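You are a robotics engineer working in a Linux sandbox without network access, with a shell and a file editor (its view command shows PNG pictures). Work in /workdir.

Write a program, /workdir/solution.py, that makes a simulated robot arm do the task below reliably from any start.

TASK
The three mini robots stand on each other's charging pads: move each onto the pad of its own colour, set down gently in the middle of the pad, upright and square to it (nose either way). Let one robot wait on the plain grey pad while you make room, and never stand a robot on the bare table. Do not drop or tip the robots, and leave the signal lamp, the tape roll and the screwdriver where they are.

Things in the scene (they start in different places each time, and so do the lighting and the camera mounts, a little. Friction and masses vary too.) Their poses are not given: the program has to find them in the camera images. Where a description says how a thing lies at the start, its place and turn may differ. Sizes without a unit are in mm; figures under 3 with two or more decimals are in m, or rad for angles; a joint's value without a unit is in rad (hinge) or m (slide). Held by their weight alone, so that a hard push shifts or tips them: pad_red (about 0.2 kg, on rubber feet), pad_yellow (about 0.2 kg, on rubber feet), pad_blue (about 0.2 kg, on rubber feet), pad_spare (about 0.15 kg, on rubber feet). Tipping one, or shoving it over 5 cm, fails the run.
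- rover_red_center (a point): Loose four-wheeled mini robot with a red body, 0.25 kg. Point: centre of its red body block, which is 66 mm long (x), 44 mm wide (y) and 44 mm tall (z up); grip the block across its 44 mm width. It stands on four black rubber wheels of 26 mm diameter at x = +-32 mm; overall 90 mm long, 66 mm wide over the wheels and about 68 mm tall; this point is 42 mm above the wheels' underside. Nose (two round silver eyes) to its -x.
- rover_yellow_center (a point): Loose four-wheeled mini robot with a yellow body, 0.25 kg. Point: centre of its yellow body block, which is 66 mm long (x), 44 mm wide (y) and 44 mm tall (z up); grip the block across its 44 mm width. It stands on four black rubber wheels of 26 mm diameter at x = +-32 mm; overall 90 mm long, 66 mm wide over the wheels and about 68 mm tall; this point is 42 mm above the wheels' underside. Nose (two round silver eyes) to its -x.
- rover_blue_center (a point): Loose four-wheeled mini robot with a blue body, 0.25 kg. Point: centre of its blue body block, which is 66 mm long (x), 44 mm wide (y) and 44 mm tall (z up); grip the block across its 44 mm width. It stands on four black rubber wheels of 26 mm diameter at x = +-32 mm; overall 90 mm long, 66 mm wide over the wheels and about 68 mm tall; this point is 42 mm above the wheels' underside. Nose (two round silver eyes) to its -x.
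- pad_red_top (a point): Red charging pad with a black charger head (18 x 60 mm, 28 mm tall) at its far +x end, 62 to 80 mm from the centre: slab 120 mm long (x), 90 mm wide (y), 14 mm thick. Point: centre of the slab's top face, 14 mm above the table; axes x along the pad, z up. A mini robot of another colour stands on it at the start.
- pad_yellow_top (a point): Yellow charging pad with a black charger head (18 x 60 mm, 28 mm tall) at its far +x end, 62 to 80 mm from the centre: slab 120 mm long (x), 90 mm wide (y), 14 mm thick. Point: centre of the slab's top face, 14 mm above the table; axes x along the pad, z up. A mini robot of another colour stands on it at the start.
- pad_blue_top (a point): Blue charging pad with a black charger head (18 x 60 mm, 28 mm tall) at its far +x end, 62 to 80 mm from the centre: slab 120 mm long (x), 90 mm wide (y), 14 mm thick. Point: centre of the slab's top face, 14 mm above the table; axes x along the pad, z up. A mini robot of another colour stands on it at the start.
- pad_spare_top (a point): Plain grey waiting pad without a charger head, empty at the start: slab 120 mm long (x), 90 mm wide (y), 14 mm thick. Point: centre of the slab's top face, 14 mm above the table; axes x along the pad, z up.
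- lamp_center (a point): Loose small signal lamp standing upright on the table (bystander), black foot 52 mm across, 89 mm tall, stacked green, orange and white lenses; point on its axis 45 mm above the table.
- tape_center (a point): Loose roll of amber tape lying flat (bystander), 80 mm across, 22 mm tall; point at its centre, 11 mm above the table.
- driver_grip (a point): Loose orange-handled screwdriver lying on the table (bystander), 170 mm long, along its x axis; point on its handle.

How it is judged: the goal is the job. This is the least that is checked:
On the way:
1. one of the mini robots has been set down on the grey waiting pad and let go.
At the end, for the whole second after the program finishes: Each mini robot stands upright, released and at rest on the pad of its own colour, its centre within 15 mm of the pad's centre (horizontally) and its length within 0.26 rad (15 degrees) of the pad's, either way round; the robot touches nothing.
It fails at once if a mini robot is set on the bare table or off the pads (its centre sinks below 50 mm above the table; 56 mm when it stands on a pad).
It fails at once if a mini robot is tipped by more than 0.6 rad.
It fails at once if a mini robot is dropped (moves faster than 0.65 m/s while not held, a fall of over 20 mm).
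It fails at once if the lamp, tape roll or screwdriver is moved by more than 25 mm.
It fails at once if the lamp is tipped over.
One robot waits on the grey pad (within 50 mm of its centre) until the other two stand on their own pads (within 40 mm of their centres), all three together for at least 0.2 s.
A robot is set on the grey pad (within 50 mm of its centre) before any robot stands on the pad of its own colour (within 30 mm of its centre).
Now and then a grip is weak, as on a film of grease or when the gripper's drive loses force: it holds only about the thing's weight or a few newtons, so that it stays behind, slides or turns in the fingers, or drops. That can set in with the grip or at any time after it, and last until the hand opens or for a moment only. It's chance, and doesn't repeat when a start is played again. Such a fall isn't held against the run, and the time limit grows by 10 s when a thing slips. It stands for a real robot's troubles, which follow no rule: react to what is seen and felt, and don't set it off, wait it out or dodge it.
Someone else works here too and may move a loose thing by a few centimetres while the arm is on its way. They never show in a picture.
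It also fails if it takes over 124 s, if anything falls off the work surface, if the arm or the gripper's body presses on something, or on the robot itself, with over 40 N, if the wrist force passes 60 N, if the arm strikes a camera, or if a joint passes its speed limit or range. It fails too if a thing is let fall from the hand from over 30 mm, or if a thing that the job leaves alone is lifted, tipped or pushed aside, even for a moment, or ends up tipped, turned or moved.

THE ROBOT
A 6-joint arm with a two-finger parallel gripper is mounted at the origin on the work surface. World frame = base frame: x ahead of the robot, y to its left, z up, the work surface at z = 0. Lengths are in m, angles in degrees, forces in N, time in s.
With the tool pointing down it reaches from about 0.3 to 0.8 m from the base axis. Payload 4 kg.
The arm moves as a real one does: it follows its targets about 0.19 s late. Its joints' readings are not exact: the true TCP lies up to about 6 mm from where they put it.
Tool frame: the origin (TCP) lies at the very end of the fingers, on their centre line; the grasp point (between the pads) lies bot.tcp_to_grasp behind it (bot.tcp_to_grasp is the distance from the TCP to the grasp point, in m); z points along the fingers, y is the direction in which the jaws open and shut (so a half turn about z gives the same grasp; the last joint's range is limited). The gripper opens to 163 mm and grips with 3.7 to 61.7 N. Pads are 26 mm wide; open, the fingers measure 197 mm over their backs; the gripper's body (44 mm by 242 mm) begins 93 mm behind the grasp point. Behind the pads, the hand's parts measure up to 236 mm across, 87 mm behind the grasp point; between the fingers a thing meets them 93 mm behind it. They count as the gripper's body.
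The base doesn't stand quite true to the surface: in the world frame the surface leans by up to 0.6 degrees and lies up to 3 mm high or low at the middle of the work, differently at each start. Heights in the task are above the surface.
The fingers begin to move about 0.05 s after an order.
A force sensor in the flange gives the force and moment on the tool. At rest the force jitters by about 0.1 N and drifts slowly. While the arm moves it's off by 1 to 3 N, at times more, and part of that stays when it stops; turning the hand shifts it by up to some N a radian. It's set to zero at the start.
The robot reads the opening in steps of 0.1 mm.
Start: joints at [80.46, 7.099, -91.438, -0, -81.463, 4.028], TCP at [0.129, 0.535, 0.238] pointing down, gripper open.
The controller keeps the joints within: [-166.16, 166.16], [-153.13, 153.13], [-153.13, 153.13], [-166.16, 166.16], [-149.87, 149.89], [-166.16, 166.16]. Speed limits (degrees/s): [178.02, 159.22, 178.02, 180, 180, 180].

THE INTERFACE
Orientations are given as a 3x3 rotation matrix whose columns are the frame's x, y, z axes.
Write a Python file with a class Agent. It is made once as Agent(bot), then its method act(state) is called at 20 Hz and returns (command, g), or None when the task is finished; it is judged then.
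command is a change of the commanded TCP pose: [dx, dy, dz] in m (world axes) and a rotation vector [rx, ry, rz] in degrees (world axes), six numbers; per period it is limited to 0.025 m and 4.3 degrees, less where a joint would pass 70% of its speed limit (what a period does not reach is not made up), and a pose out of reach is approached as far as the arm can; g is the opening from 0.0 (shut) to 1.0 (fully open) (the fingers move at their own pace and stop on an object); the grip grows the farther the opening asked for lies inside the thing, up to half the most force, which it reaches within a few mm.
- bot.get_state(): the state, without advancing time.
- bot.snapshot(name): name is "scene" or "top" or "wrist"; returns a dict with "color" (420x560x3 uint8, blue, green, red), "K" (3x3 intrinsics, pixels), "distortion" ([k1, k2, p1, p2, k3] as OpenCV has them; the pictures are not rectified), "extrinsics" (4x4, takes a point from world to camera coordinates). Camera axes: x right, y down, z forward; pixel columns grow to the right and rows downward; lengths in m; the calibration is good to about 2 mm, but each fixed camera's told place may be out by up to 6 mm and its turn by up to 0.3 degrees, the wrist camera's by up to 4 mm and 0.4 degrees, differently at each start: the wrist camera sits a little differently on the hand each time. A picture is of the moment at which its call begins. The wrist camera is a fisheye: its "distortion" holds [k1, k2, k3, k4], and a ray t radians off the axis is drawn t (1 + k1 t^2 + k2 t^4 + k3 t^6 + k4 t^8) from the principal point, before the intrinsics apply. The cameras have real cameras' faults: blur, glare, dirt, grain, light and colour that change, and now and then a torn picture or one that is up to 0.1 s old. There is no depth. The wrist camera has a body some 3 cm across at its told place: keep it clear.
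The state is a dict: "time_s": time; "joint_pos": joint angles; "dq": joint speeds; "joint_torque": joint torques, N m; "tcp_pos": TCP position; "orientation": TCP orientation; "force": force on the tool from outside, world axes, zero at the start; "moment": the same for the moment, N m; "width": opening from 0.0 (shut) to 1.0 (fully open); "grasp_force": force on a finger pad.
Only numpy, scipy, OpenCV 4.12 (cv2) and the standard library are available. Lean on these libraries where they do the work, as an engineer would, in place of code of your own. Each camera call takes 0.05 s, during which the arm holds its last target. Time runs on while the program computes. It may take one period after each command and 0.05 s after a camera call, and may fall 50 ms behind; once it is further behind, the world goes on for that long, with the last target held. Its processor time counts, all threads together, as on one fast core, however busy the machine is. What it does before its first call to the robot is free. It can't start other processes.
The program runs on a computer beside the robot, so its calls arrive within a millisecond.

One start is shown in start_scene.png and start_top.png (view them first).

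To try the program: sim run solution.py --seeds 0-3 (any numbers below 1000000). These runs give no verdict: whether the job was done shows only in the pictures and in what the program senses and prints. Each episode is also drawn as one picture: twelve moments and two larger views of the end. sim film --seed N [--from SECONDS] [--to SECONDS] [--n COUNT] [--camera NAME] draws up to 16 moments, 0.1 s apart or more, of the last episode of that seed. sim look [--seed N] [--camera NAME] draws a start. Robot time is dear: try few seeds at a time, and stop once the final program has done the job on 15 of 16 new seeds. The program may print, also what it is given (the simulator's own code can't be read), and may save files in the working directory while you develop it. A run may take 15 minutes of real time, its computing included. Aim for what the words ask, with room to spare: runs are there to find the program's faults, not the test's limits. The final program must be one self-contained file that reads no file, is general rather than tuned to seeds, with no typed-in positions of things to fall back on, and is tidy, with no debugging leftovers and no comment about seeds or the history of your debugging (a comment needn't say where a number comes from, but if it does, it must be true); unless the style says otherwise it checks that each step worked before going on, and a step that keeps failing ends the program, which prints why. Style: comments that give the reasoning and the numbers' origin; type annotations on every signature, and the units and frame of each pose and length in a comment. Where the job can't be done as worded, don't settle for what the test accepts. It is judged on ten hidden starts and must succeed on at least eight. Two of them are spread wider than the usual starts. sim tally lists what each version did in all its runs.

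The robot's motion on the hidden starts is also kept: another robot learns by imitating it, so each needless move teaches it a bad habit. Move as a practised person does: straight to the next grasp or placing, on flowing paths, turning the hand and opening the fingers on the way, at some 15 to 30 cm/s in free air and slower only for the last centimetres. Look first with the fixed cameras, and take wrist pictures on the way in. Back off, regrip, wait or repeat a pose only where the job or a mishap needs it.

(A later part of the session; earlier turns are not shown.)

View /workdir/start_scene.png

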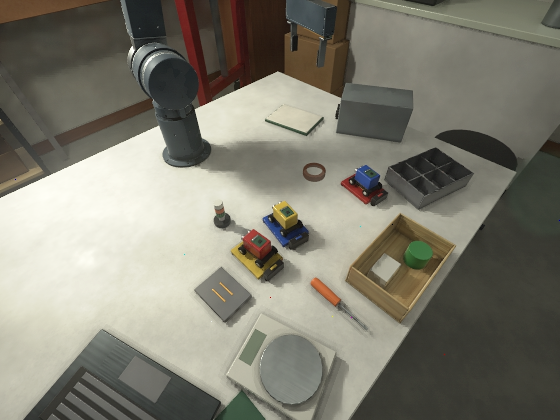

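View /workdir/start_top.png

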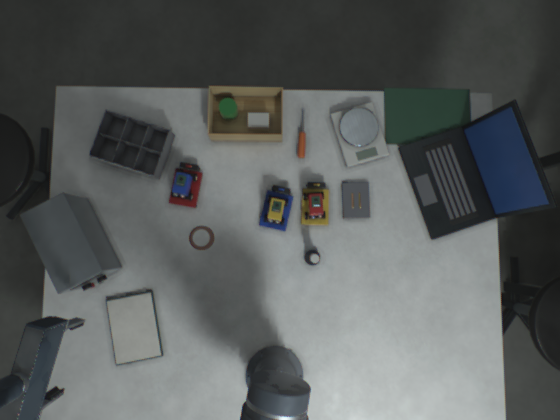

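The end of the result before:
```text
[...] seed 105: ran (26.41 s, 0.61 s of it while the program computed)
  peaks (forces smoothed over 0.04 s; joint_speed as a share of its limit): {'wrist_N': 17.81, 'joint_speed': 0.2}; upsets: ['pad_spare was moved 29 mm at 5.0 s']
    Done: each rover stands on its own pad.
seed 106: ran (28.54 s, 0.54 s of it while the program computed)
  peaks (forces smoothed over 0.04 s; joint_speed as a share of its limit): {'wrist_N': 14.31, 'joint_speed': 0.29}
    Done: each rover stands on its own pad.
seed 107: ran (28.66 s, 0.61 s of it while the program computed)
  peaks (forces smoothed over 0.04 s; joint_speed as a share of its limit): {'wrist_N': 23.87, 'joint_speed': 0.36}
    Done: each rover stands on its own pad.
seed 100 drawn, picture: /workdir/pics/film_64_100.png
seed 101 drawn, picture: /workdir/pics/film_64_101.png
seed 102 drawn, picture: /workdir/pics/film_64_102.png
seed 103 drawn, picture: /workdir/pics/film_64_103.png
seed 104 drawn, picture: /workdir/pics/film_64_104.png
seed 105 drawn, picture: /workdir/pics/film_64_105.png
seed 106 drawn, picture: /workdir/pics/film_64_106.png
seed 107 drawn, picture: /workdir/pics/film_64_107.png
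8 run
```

```bash
cd /workdir && ls -t pics | head -20 && python3 -c "
import cv2,numpy as np,glob
ims=[]
for s in range(100,108):
    f=sorted(glob.glob(f'pics/film_*_{s}.png'))[-1]
    im=cv2.imread(f); print(f,im.shape)
    ims.append(im[675:])
for k in range(2):
    a=ims[4*k:4*k+4]
    m=np.vstack([np.hstack(a[:2]),np.hstack(a[2:])])
    cv2.imwrite(f'end{k}.png',m); print(m.shape)
"
```

```text
film_64_107.png
film_64_106.png
film_64_105.png
film_64_104.png
film_64_103.png
film_64_102.png
film_64_101.png
film_64_100.png
film_56_14.png
film_56_13.png
film_56_12.png
film_56_11.png
film_52_14.png
film_52_13.png
film_52_12.png
film_52_11.png
film_48_14.png
film_48_13.png
film_48_12.png
film_48_11.png
pics/film_64_100.png (1125, 1200, 3)
pics/film_64_101.png (1125, 1200, 3)
pics/film_64_102.png (1125, 1200, 3)
pics/film_64_103.png (1125, 1200, 3)
pics/film_64_104.png (1125, 1200, 3)
pics/film_64_105.png (1125, 1200, 3)
pics/film_64_106.png (1125, 1200, 3)
pics/film_64_107.png (1125, 1200, 3)
(900, 2400, 3)
(900, 2400, 3)
```

View /workdir/end0.png

View /workdir/end1.png

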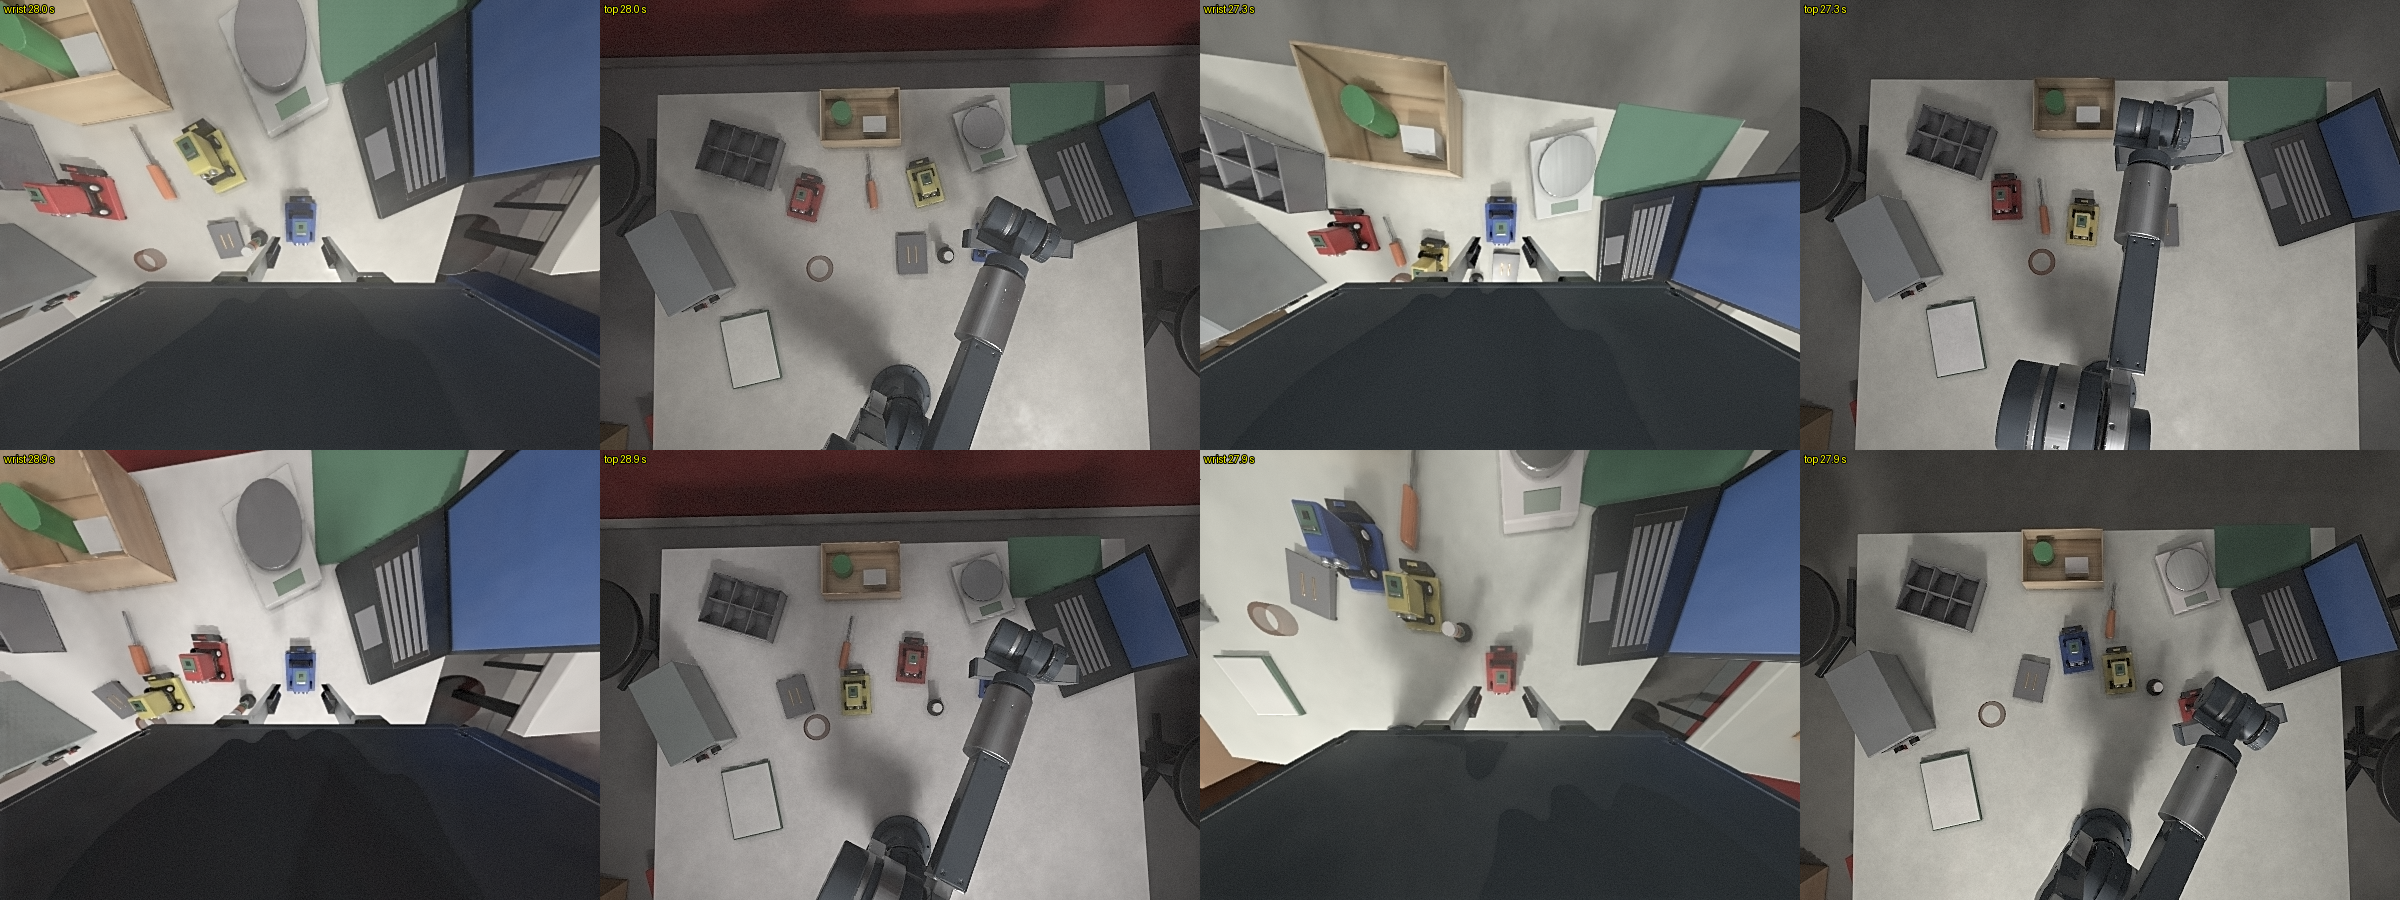

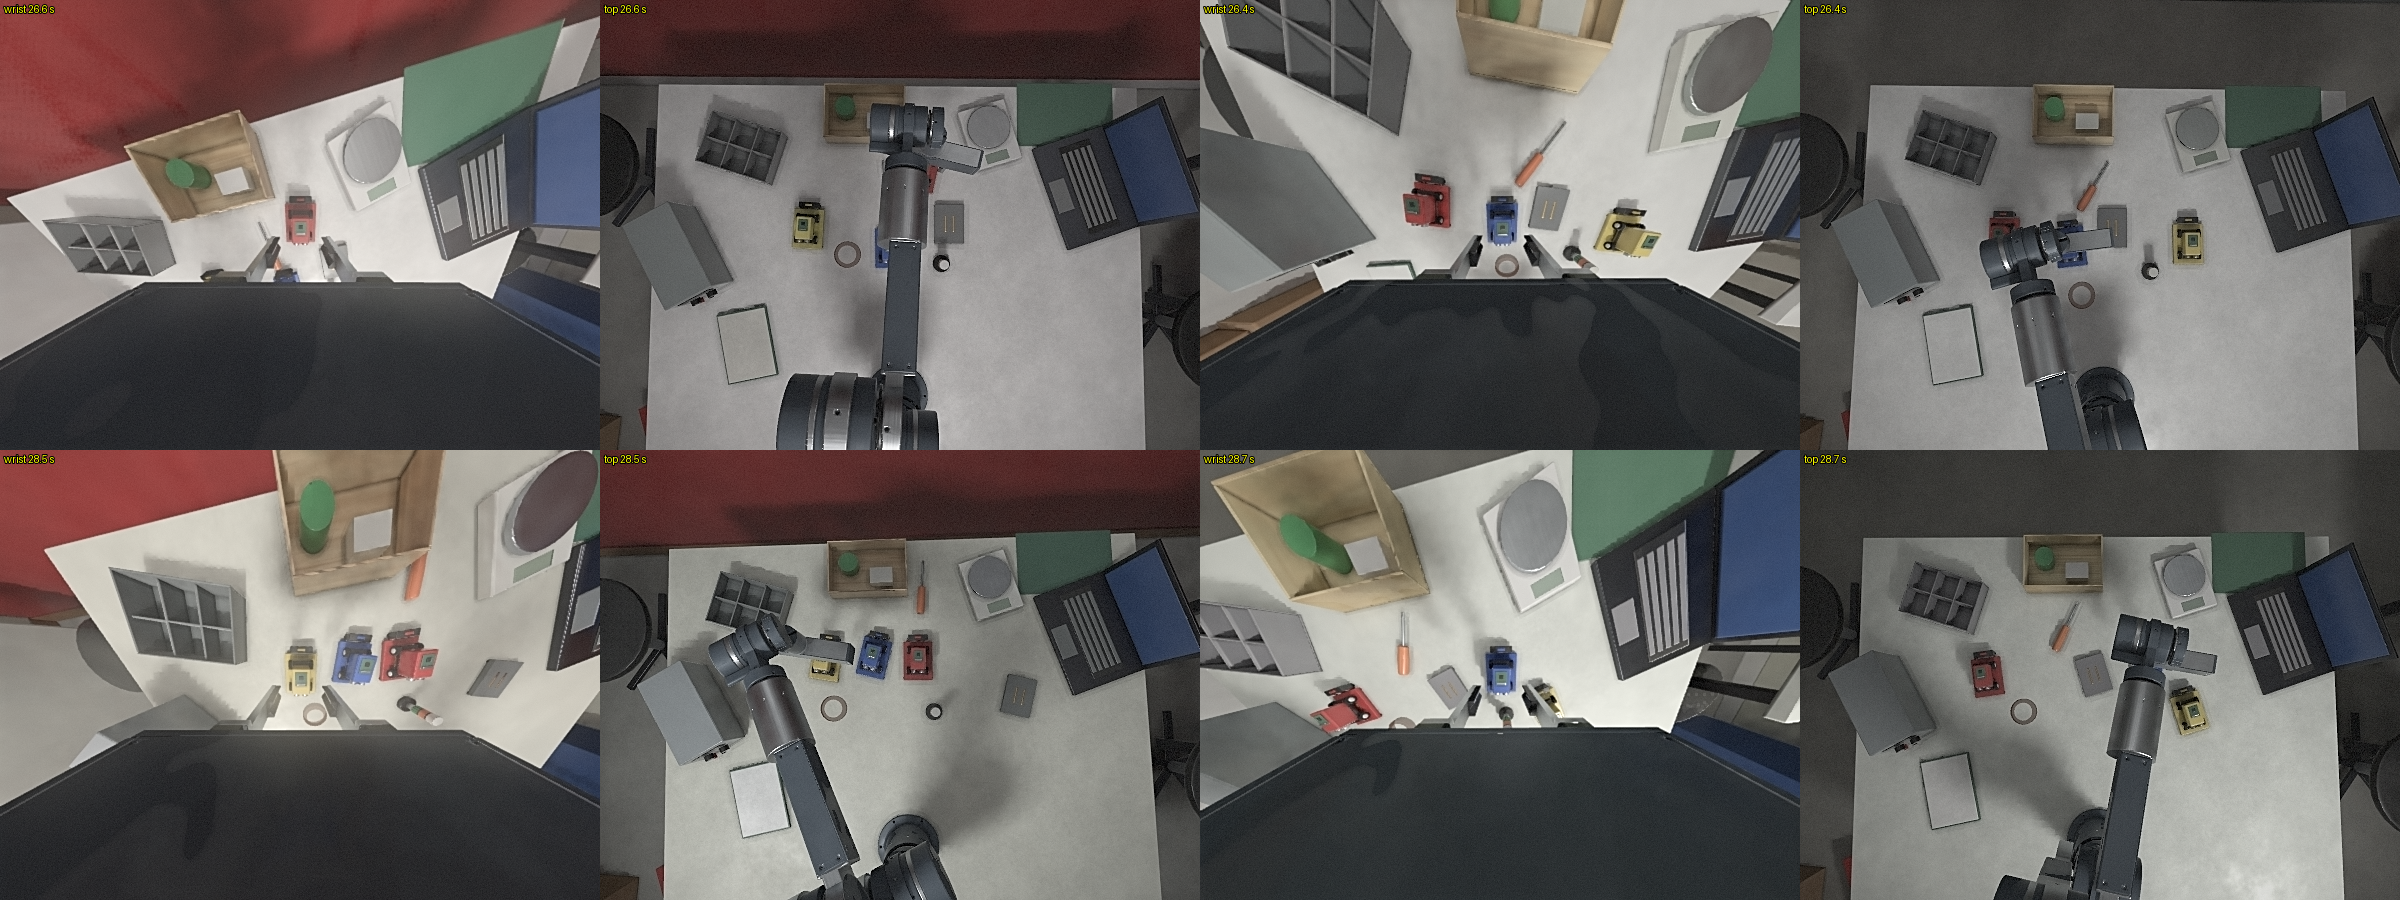

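```bash
cd /workdir && md5sum solution.py && sim run solution.py --seeds 108-115 2>&1 | tail -100
```

```text
4a46c9aeed623ba510039cc17fd0ec24  solution.py
seed 108: ran (29.46 s, 0.61 s of it while the program computed)
  peaks (forces smoothed over 0.04 s; joint_speed as a share of its limit): {'wrist_N': 16.52, 'joint_speed': 0.38}; upsets: ['pad_spare was moved 27 mm at 2.5 s']
  printed:
    Done: each rover stands on its own pad.
seed 109: ran (27.9 s, 0.6 s of it while the program computed)
  peaks (forces smoothed over 0.04 s; joint_speed as a share of its limit): {'wrist_N': 13.14, 'joint_speed': 0.34}
  printed:
    Done: each rover stands on its own pad.
seed 110: ran (28.35 s, 0.6 s of it while the program computed)
  peaks (forces smoothed over 0.04 s; joint_speed as a share of its limit): {'wrist_N': 12.57, 'joint_speed': 0.29}
  printed:
    10.6 s, red rover: the hold is weak.
    10.7 s, red rover: the hold weakened before the lift.
    Done: each rover stands on its own pad.
seed 111: ran (30.41 s, 0.61 s of it while the program computed)
  peaks (forces smoothed over 0.04 s; joint_speed as a share of its limit): {'wrist_N': 8.87, 'joint_speed': 0.26}
  printed:
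    4.5 s, red rover: the hold is weak.
    4.6 s, red rover: the hold weakened before the lift.
    Done: each rover stands on its own pad.
seed 112: ran (28.43 s, 0.63 s of it while the program computed)
  peaks (forces smoothed over 0.04 s; joint_speed as a share of its limit): {'wrist_N': 14.13, 'joint_speed': 0.37}
  printed:
    Done: each rover stands on its own pad.
seed 113: ran (28.74 s, 0.59 s of it while the program computed)
  peaks (forces smoothed over 0.04 s; joint_speed as a share of its limit): {'wrist_N': 11.24, 'joint_speed': 0.38}
  printed:
    Done: each rover stands on its own pad.
seed 114: ran (28.65 s, 0.5 s of it while the program computed)
  peaks (forces smoothed over 0.04 s; joint_speed as a share of its limit): {'wrist_N': 12.29, 'joint_speed': 0.4}
  printed:
    15.5 s, red rover: the hold is weak.
    15.7 s, red rover: the hold weakened before the lift.
    21.9 s, yellow rover: the hold is weak.
    22.0 s, yellow rover: the hold weakened before the lift.
    Done: each rover stands on its own pad.
seed 115: ran (29.47 s, 0.47 s of it while the program computed)
  peaks (forces smoothed over 0.04 s; joint_speed as a share of its limit): {'wrist_N': 12.72, 'joint_speed': 0.37}
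  printed:
    Done: each rover stands on its own pad.
seed 108 drawn, picture: /workdir/pics/film_72_108.png
seed 109 drawn, picture: /workdir/pics/film_72_109.png
seed 110 drawn, picture: /workdir/pics/film_72_110.png
seed 111 drawn, picture: /workdir/pics/film_72_111.png
seed 112 drawn, picture: /workdir/pics/film_72_112.png
seed 113 drawn, picture: /workdir/pics/film_72_113.png
seed 114 drawn, picture: /workdir/pics/film_72_114.png
seed 115 drawn, picture: /workdir/pics/film_72_115.png
8 run
```

```bash
cd /workdir && python3 -c "
import cv2,numpy as np,glob
ims=[cv2.imread(f'pics/film_72_{s}.png')[675:] for s in range(108,116)]
for k in range(2):
    a=ims[4*k:4*k+4]
    cv2.imwrite(f'end{k+2}.png',np.vstack([np.hstack(a[:2]),np.hstack(a[2:])]))
"; sim tally | tail -60; grep -n -i "weak" solution.py
```

View /workdir/end2.png

View /workdir/end3.png

```text
versions 1-2: 15 runs
version 3, probe1.py: 1 runs, on seeds 1; peak wrist force 29 N, highest fall 0 mm, largest shift of a thing to be left alone 0 mm
version 4, dev.py: 1 runs, on seeds 1; peak wrist force 20 N, highest fall 0 mm, largest shift of a thing to be left alone 0 mm
version 5, dev.py: 6 runs, on seeds 2-7; peak wrist force 23 N, highest fall 0 mm, largest shift of a thing to be left alone 0 mm
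version 6, dev.py: 5 runs, on seeds 2-3,7-9; peak wrist force 29 N, highest fall 0 mm, largest shift of a thing to be left alone 0 mm
version 7, devdrop.py: 3 runs, on seeds 10-12; peak wrist force 75 N, highest fall 85 mm, largest shift of a thing to be left alone 0 mm
version 8, devdrop.py: 3 runs, on seeds 10-12; peak wrist force 9 N, highest fall 72 mm, largest shift of a thing to be left alone 82 mm
version 9, dev.py: 8 runs, on seeds 20-27; peak wrist force 21 N, highest fall 0 mm, largest shift of a thing to be left alone 0 mm
version 10, devp.py: 2 runs, on seeds 2-3; peak wrist force 18 N, highest fall 0 mm, largest shift of a thing to be left alone 0 mm
version 11, devdrop.py: 4 runs, on seeds 11-14; peak wrist force 66 N, highest fall 93 mm, largest shift of a thing to be left alone 116 mm
version 12, devdrop.py: 4 runs, on seeds 11-14; peak wrist force 48 N, highest fall 86 mm, largest shift of a thing to be left alone 4 mm
version 13, devdrop.py: 4 runs, on seeds 11-14; peak wrist force 28 N, highest fall 82 mm, largest shift of a thing to be left alone 116 mm
version 14, solution.py as it stands: 16 runs, on seeds 100-115; peak wrist force 27 N, highest fall 0 mm, largest shift of a thing to be left alone 0 mm
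6:A weak hold is renewed; a rover that has fallen is looked for and picked up again.
816:    since_slip the time (s) since the hold weakened, if it has.
830:FIRM_GRIP = 27.0       # N; a sound grip reads 30 N, and weak ones were seen to read 14 to 25
1130:        """Whether the hold has weakened, or the rover left its gripped pose (tool frame)."""
1146:        """Meet a weakened hold on a rover that was gripped at a start pose.
1156:                raise Mishap("the hold weakened before the lift")
1178:                print(f"{self.now:.1f} s, {rover.colour} rover: the hold is weak.")
1215:        # Well past that height with no force, it stands and slides in a weak grip.
```

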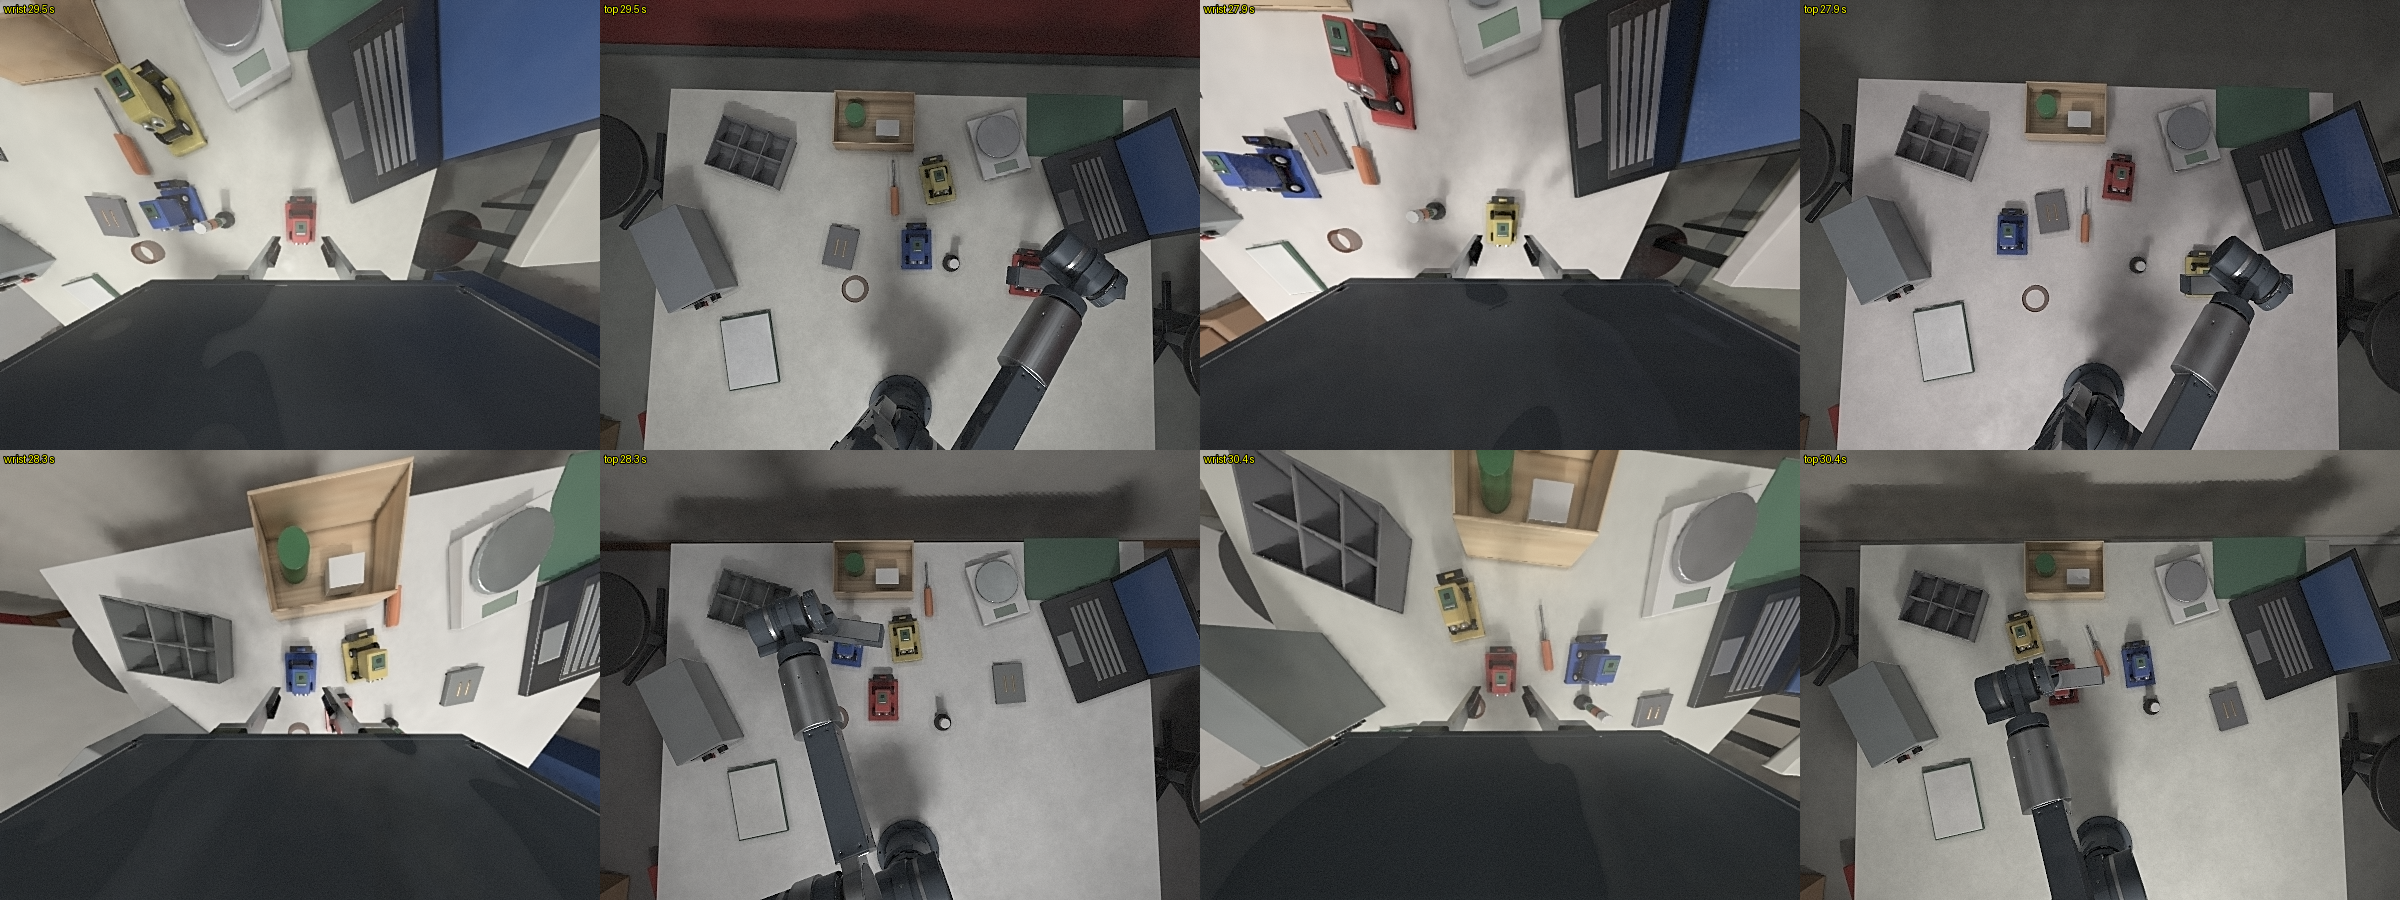

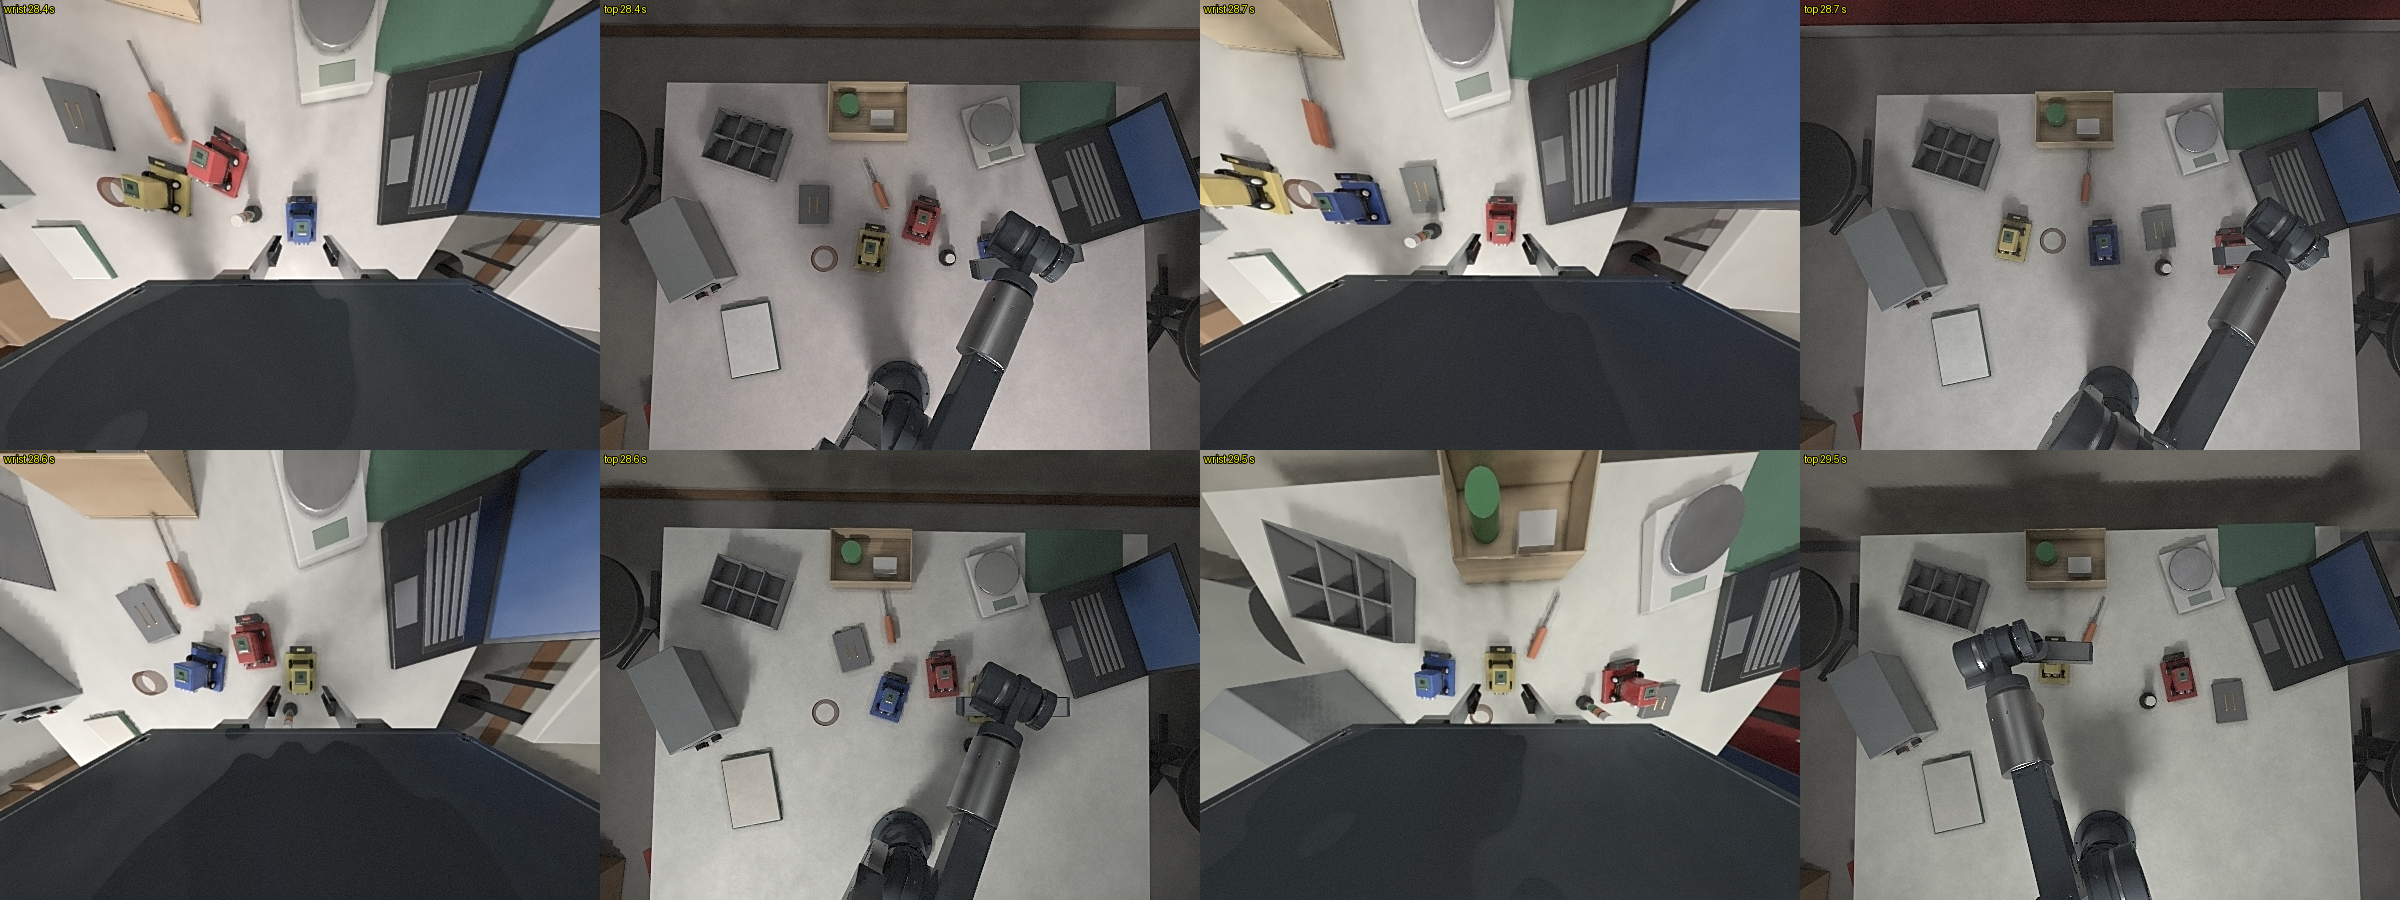

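```bash
cd /workdir && md5sum solution.py && python3 -m py_compile solution.py && grep -n -E "^import|^from|open\(|seed|imread|imwrite|np\.load" solution.py; sed -n 1120,1235p solution.py; grep -rh "upsets" /tmp/bash_jobs.$UID/*/stdout | sed 's/.*upsets/upsets/' | sort | uniq | head -40
```

```text
4a46c9aeed623ba510039cc17fd0ec24  solution.py
13:from __future__ import annotations
15:from collections import deque
16:from dataclasses import dataclass
17:from itertools import product
18:from typing import Any, Generator, Iterable, NamedTuple, Sequence
20:import cv2
21:import numpy as np
22:from scipy.spatial.transform import Rotation
        rover.restart(np.linalg.inv(self.tool) @ rover.pose)
        self.look("wrist", [rover])
        self.tick = 0
        # The rover's height, measured just as the next rover's will be, gives its pad's.
        standing = self.tool @ rover.pose
        pad = self.pad_under(standing)
        if pad and lean(standing) < PLUMB:
            pad.restart(at_height(pad.pose, standing[2, 3] - ROVER_CENTRE))

    def is_slipping(self, rover: Thing, gripped: Array) -> bool:
        """Whether the hold has weakened, or the rover left its gripped pose (tool frame)."""
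        # The pose in the hand is measured to about 3 mm and 0.04 rad.
        return (self.state["grasp_force"] < FIRM_GRIP
                or not is_close(rover.pose, gripped, 0.007, 0.2))

    def check_hold(self, rover: Thing, width: float) -> Steps:
        """If the fingers have closed past a rover of some width (m): open them and find it."""
        if self.state["grasp_force"] < 1.0 and self.width < width - 0.002:
            self.arm.opening = width + 2 * FINGER_GAP
            yield from self.halt_descent()
            yield from self.let_go(width)
            yield from self.find_again(rover)
            raise Mishap("it slipped out of the fingers")

    def react_to_slip(self, start: Array, start_height: float,
                      width: float) -> Generator[Array, None, Array | None]:
        """Meet a weakened hold on a rover that was gripped at a start pose.

        start_height (m) is where the TCP was then, width (m) what the fingers hold.
        Returns the spot to set the rover back on, or None if it is best taken on.
        """
        if level_distance(self.arm.pose, start) < 0.03:
            if self.tool[2, 3] < start_height + 0.002:
                self.arm.opening = width + 2 * FINGER_GAP
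                yield from self.arm.stop_at(start_height)
                yield from self.let_go(width)
                raise Mishap("the hold weakened before the lift")
            # A poor hold must not leave the pad that it is still over.
            if self.pad_under(start) and lean(start) < PLUMB and self.arm.velocity[2] > 0:
                yield from self.arm.stop_at(self.tool[2, 3] + 0.01)
                return at_height(levelled(start), start[2, 3] - ROVER_CENTRE)
        # Should the rover fall, the fingers must not come down on it.
        yield from self.halt_descent()
        return None

    def carry(self, rover: Thing, pad: Thing, width: float) -> Steps:
        """Take the held rover (width: m between the fingers) to a pad and let it go there."""
        gripped, start, start_height = rover.pose, self.tool @ rover.pose, self.tool[2, 3]
        # How well the landing height is known, m. The grey pad's is taken from the pad the
        # rover comes from, and the table may lean by 0.6 degrees between them.
        doubt = 0.003 + (0.011 * level_distance(start, pad.pose) if pad.colour == GREY else 0)
        retreat, slip_time, peek_until, creeping = None, None, None, False
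        self.grey_seen = np.inf
        deadline = self.now + STEP_TIME
        while True:
            yield from self.check_hold(rover, width)
            if slip_time is None and self.is_slipping(rover, gripped):
                slip_time, doubt = self.now, doubt + 0.003
                print(f"{self.now:.1f} s, {rover.colour} rover: the hold is weak.")
                retreat = yield from self.react_to_slip(start, start_height, width)
            # No pictures in the last millimetres: they would delay the stop.
            span = PERIOD if creeping else self.watch(rover, pad)
            spot = pad.pose if retreat is None else retreat
            goal = release_pose(rover.pose, spot, self.arm.pose)
            # The TCP height (m) at which the wheels should touch; a rover can only slide down.
            landing = max(goal[2, 3], release_pose(gripped, spot, goal)[2, 3])
            cruise = landing - PAD_TOP + TALLEST + CLEARANCE
            over_spot = level_distance(self.tool, goal) < 0.01
            if over_spot and self.has_landed(self.tool[2, 3] - landing, doubt):
                break
            if self.push() > BUMP_FORCE:
                yield from self.back_off()
            if self.now > deadline:
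                raise GiveUp(f"the {pad.colour} pad can't be reached")
            goal = at_height(goal, landing - doubt - 0.01)
            if pad.colour == GREY and retreat is None and self.grey_seen > 0.1 and pad.misses > 1:
                # Neither camera shows whether the pad is still there. From 60 mm short of
                # it, the wrist camera sees the strips past the rover.
                peek_until = peek_until or self.now + 2.5
                if self.now < peek_until:
                    goal = at_height(goal @ make_pose((-0.06, 0, 0), np.eye(3)), cruise)
            left = self.arm.pose[2, 3] - landing - doubt  # m to where the creeping begins
            creeping = over_spot and left < 0.002
            sink = sink_speed(left, doubt, None if slip_time is None else self.now - slip_time)
            yield self.arm.steer(goal, max(landing + 0.03, goal[2, 3]), cruise, span, sink)
        self.arm.opening = width + 2 * FINGER_GAP
        yield from self.arm.stop_at(self.tool[2, 3])
        yield from self.let_go(width)
        if retreat is not None:
            raise Mishap("it was set back for a new grip")

    def has_landed(self, gap: float, doubt: float) -> bool:
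        """Whether the wheels touch, a gap (m) above a landing height known to a doubt (m)."""
        if abs(gap) < doubt + 0.005:
            return self.push() > TOUCH_FORCE
        # Well past that height with no force, it stands and slides in a weak grip.
        return gap < 0 or gap < 0.02 and self.push() > BUMP_FORCE

    def is_seated(self, rover: Array, pad: Array) -> bool:
        """Whether a rover stands squarely in a pad's middle, with room to spare."""
        return level_distance(rover, pad) < 0.01 and skew(rover, pad) < 0.15 and lean(rover) < 0.15

    def check_placed(self, rover: Thing, pad: Thing) -> Steps:
        """Make sure in a picture that the rover just let go stands well on the pad."""
        if pad.colour == GREY:
            # Only the touch has told this pad's height.
            pad.restart(at_height(pad.pose, rover.position[2] - ROVER_CENTRE))
        rover.restart(at_height(levelled(rover.pose), above(pad.pose)[2, 3]))
        for _ in range(3):
            self.look("wrist", [rover])
            if rover.recent and self.is_seated(rover.pose, pad.pose):
                self.tick = 0
                return
            yield self.arm.brake()
        if not rover.recent:
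            yield from self.find_again(rover)
```

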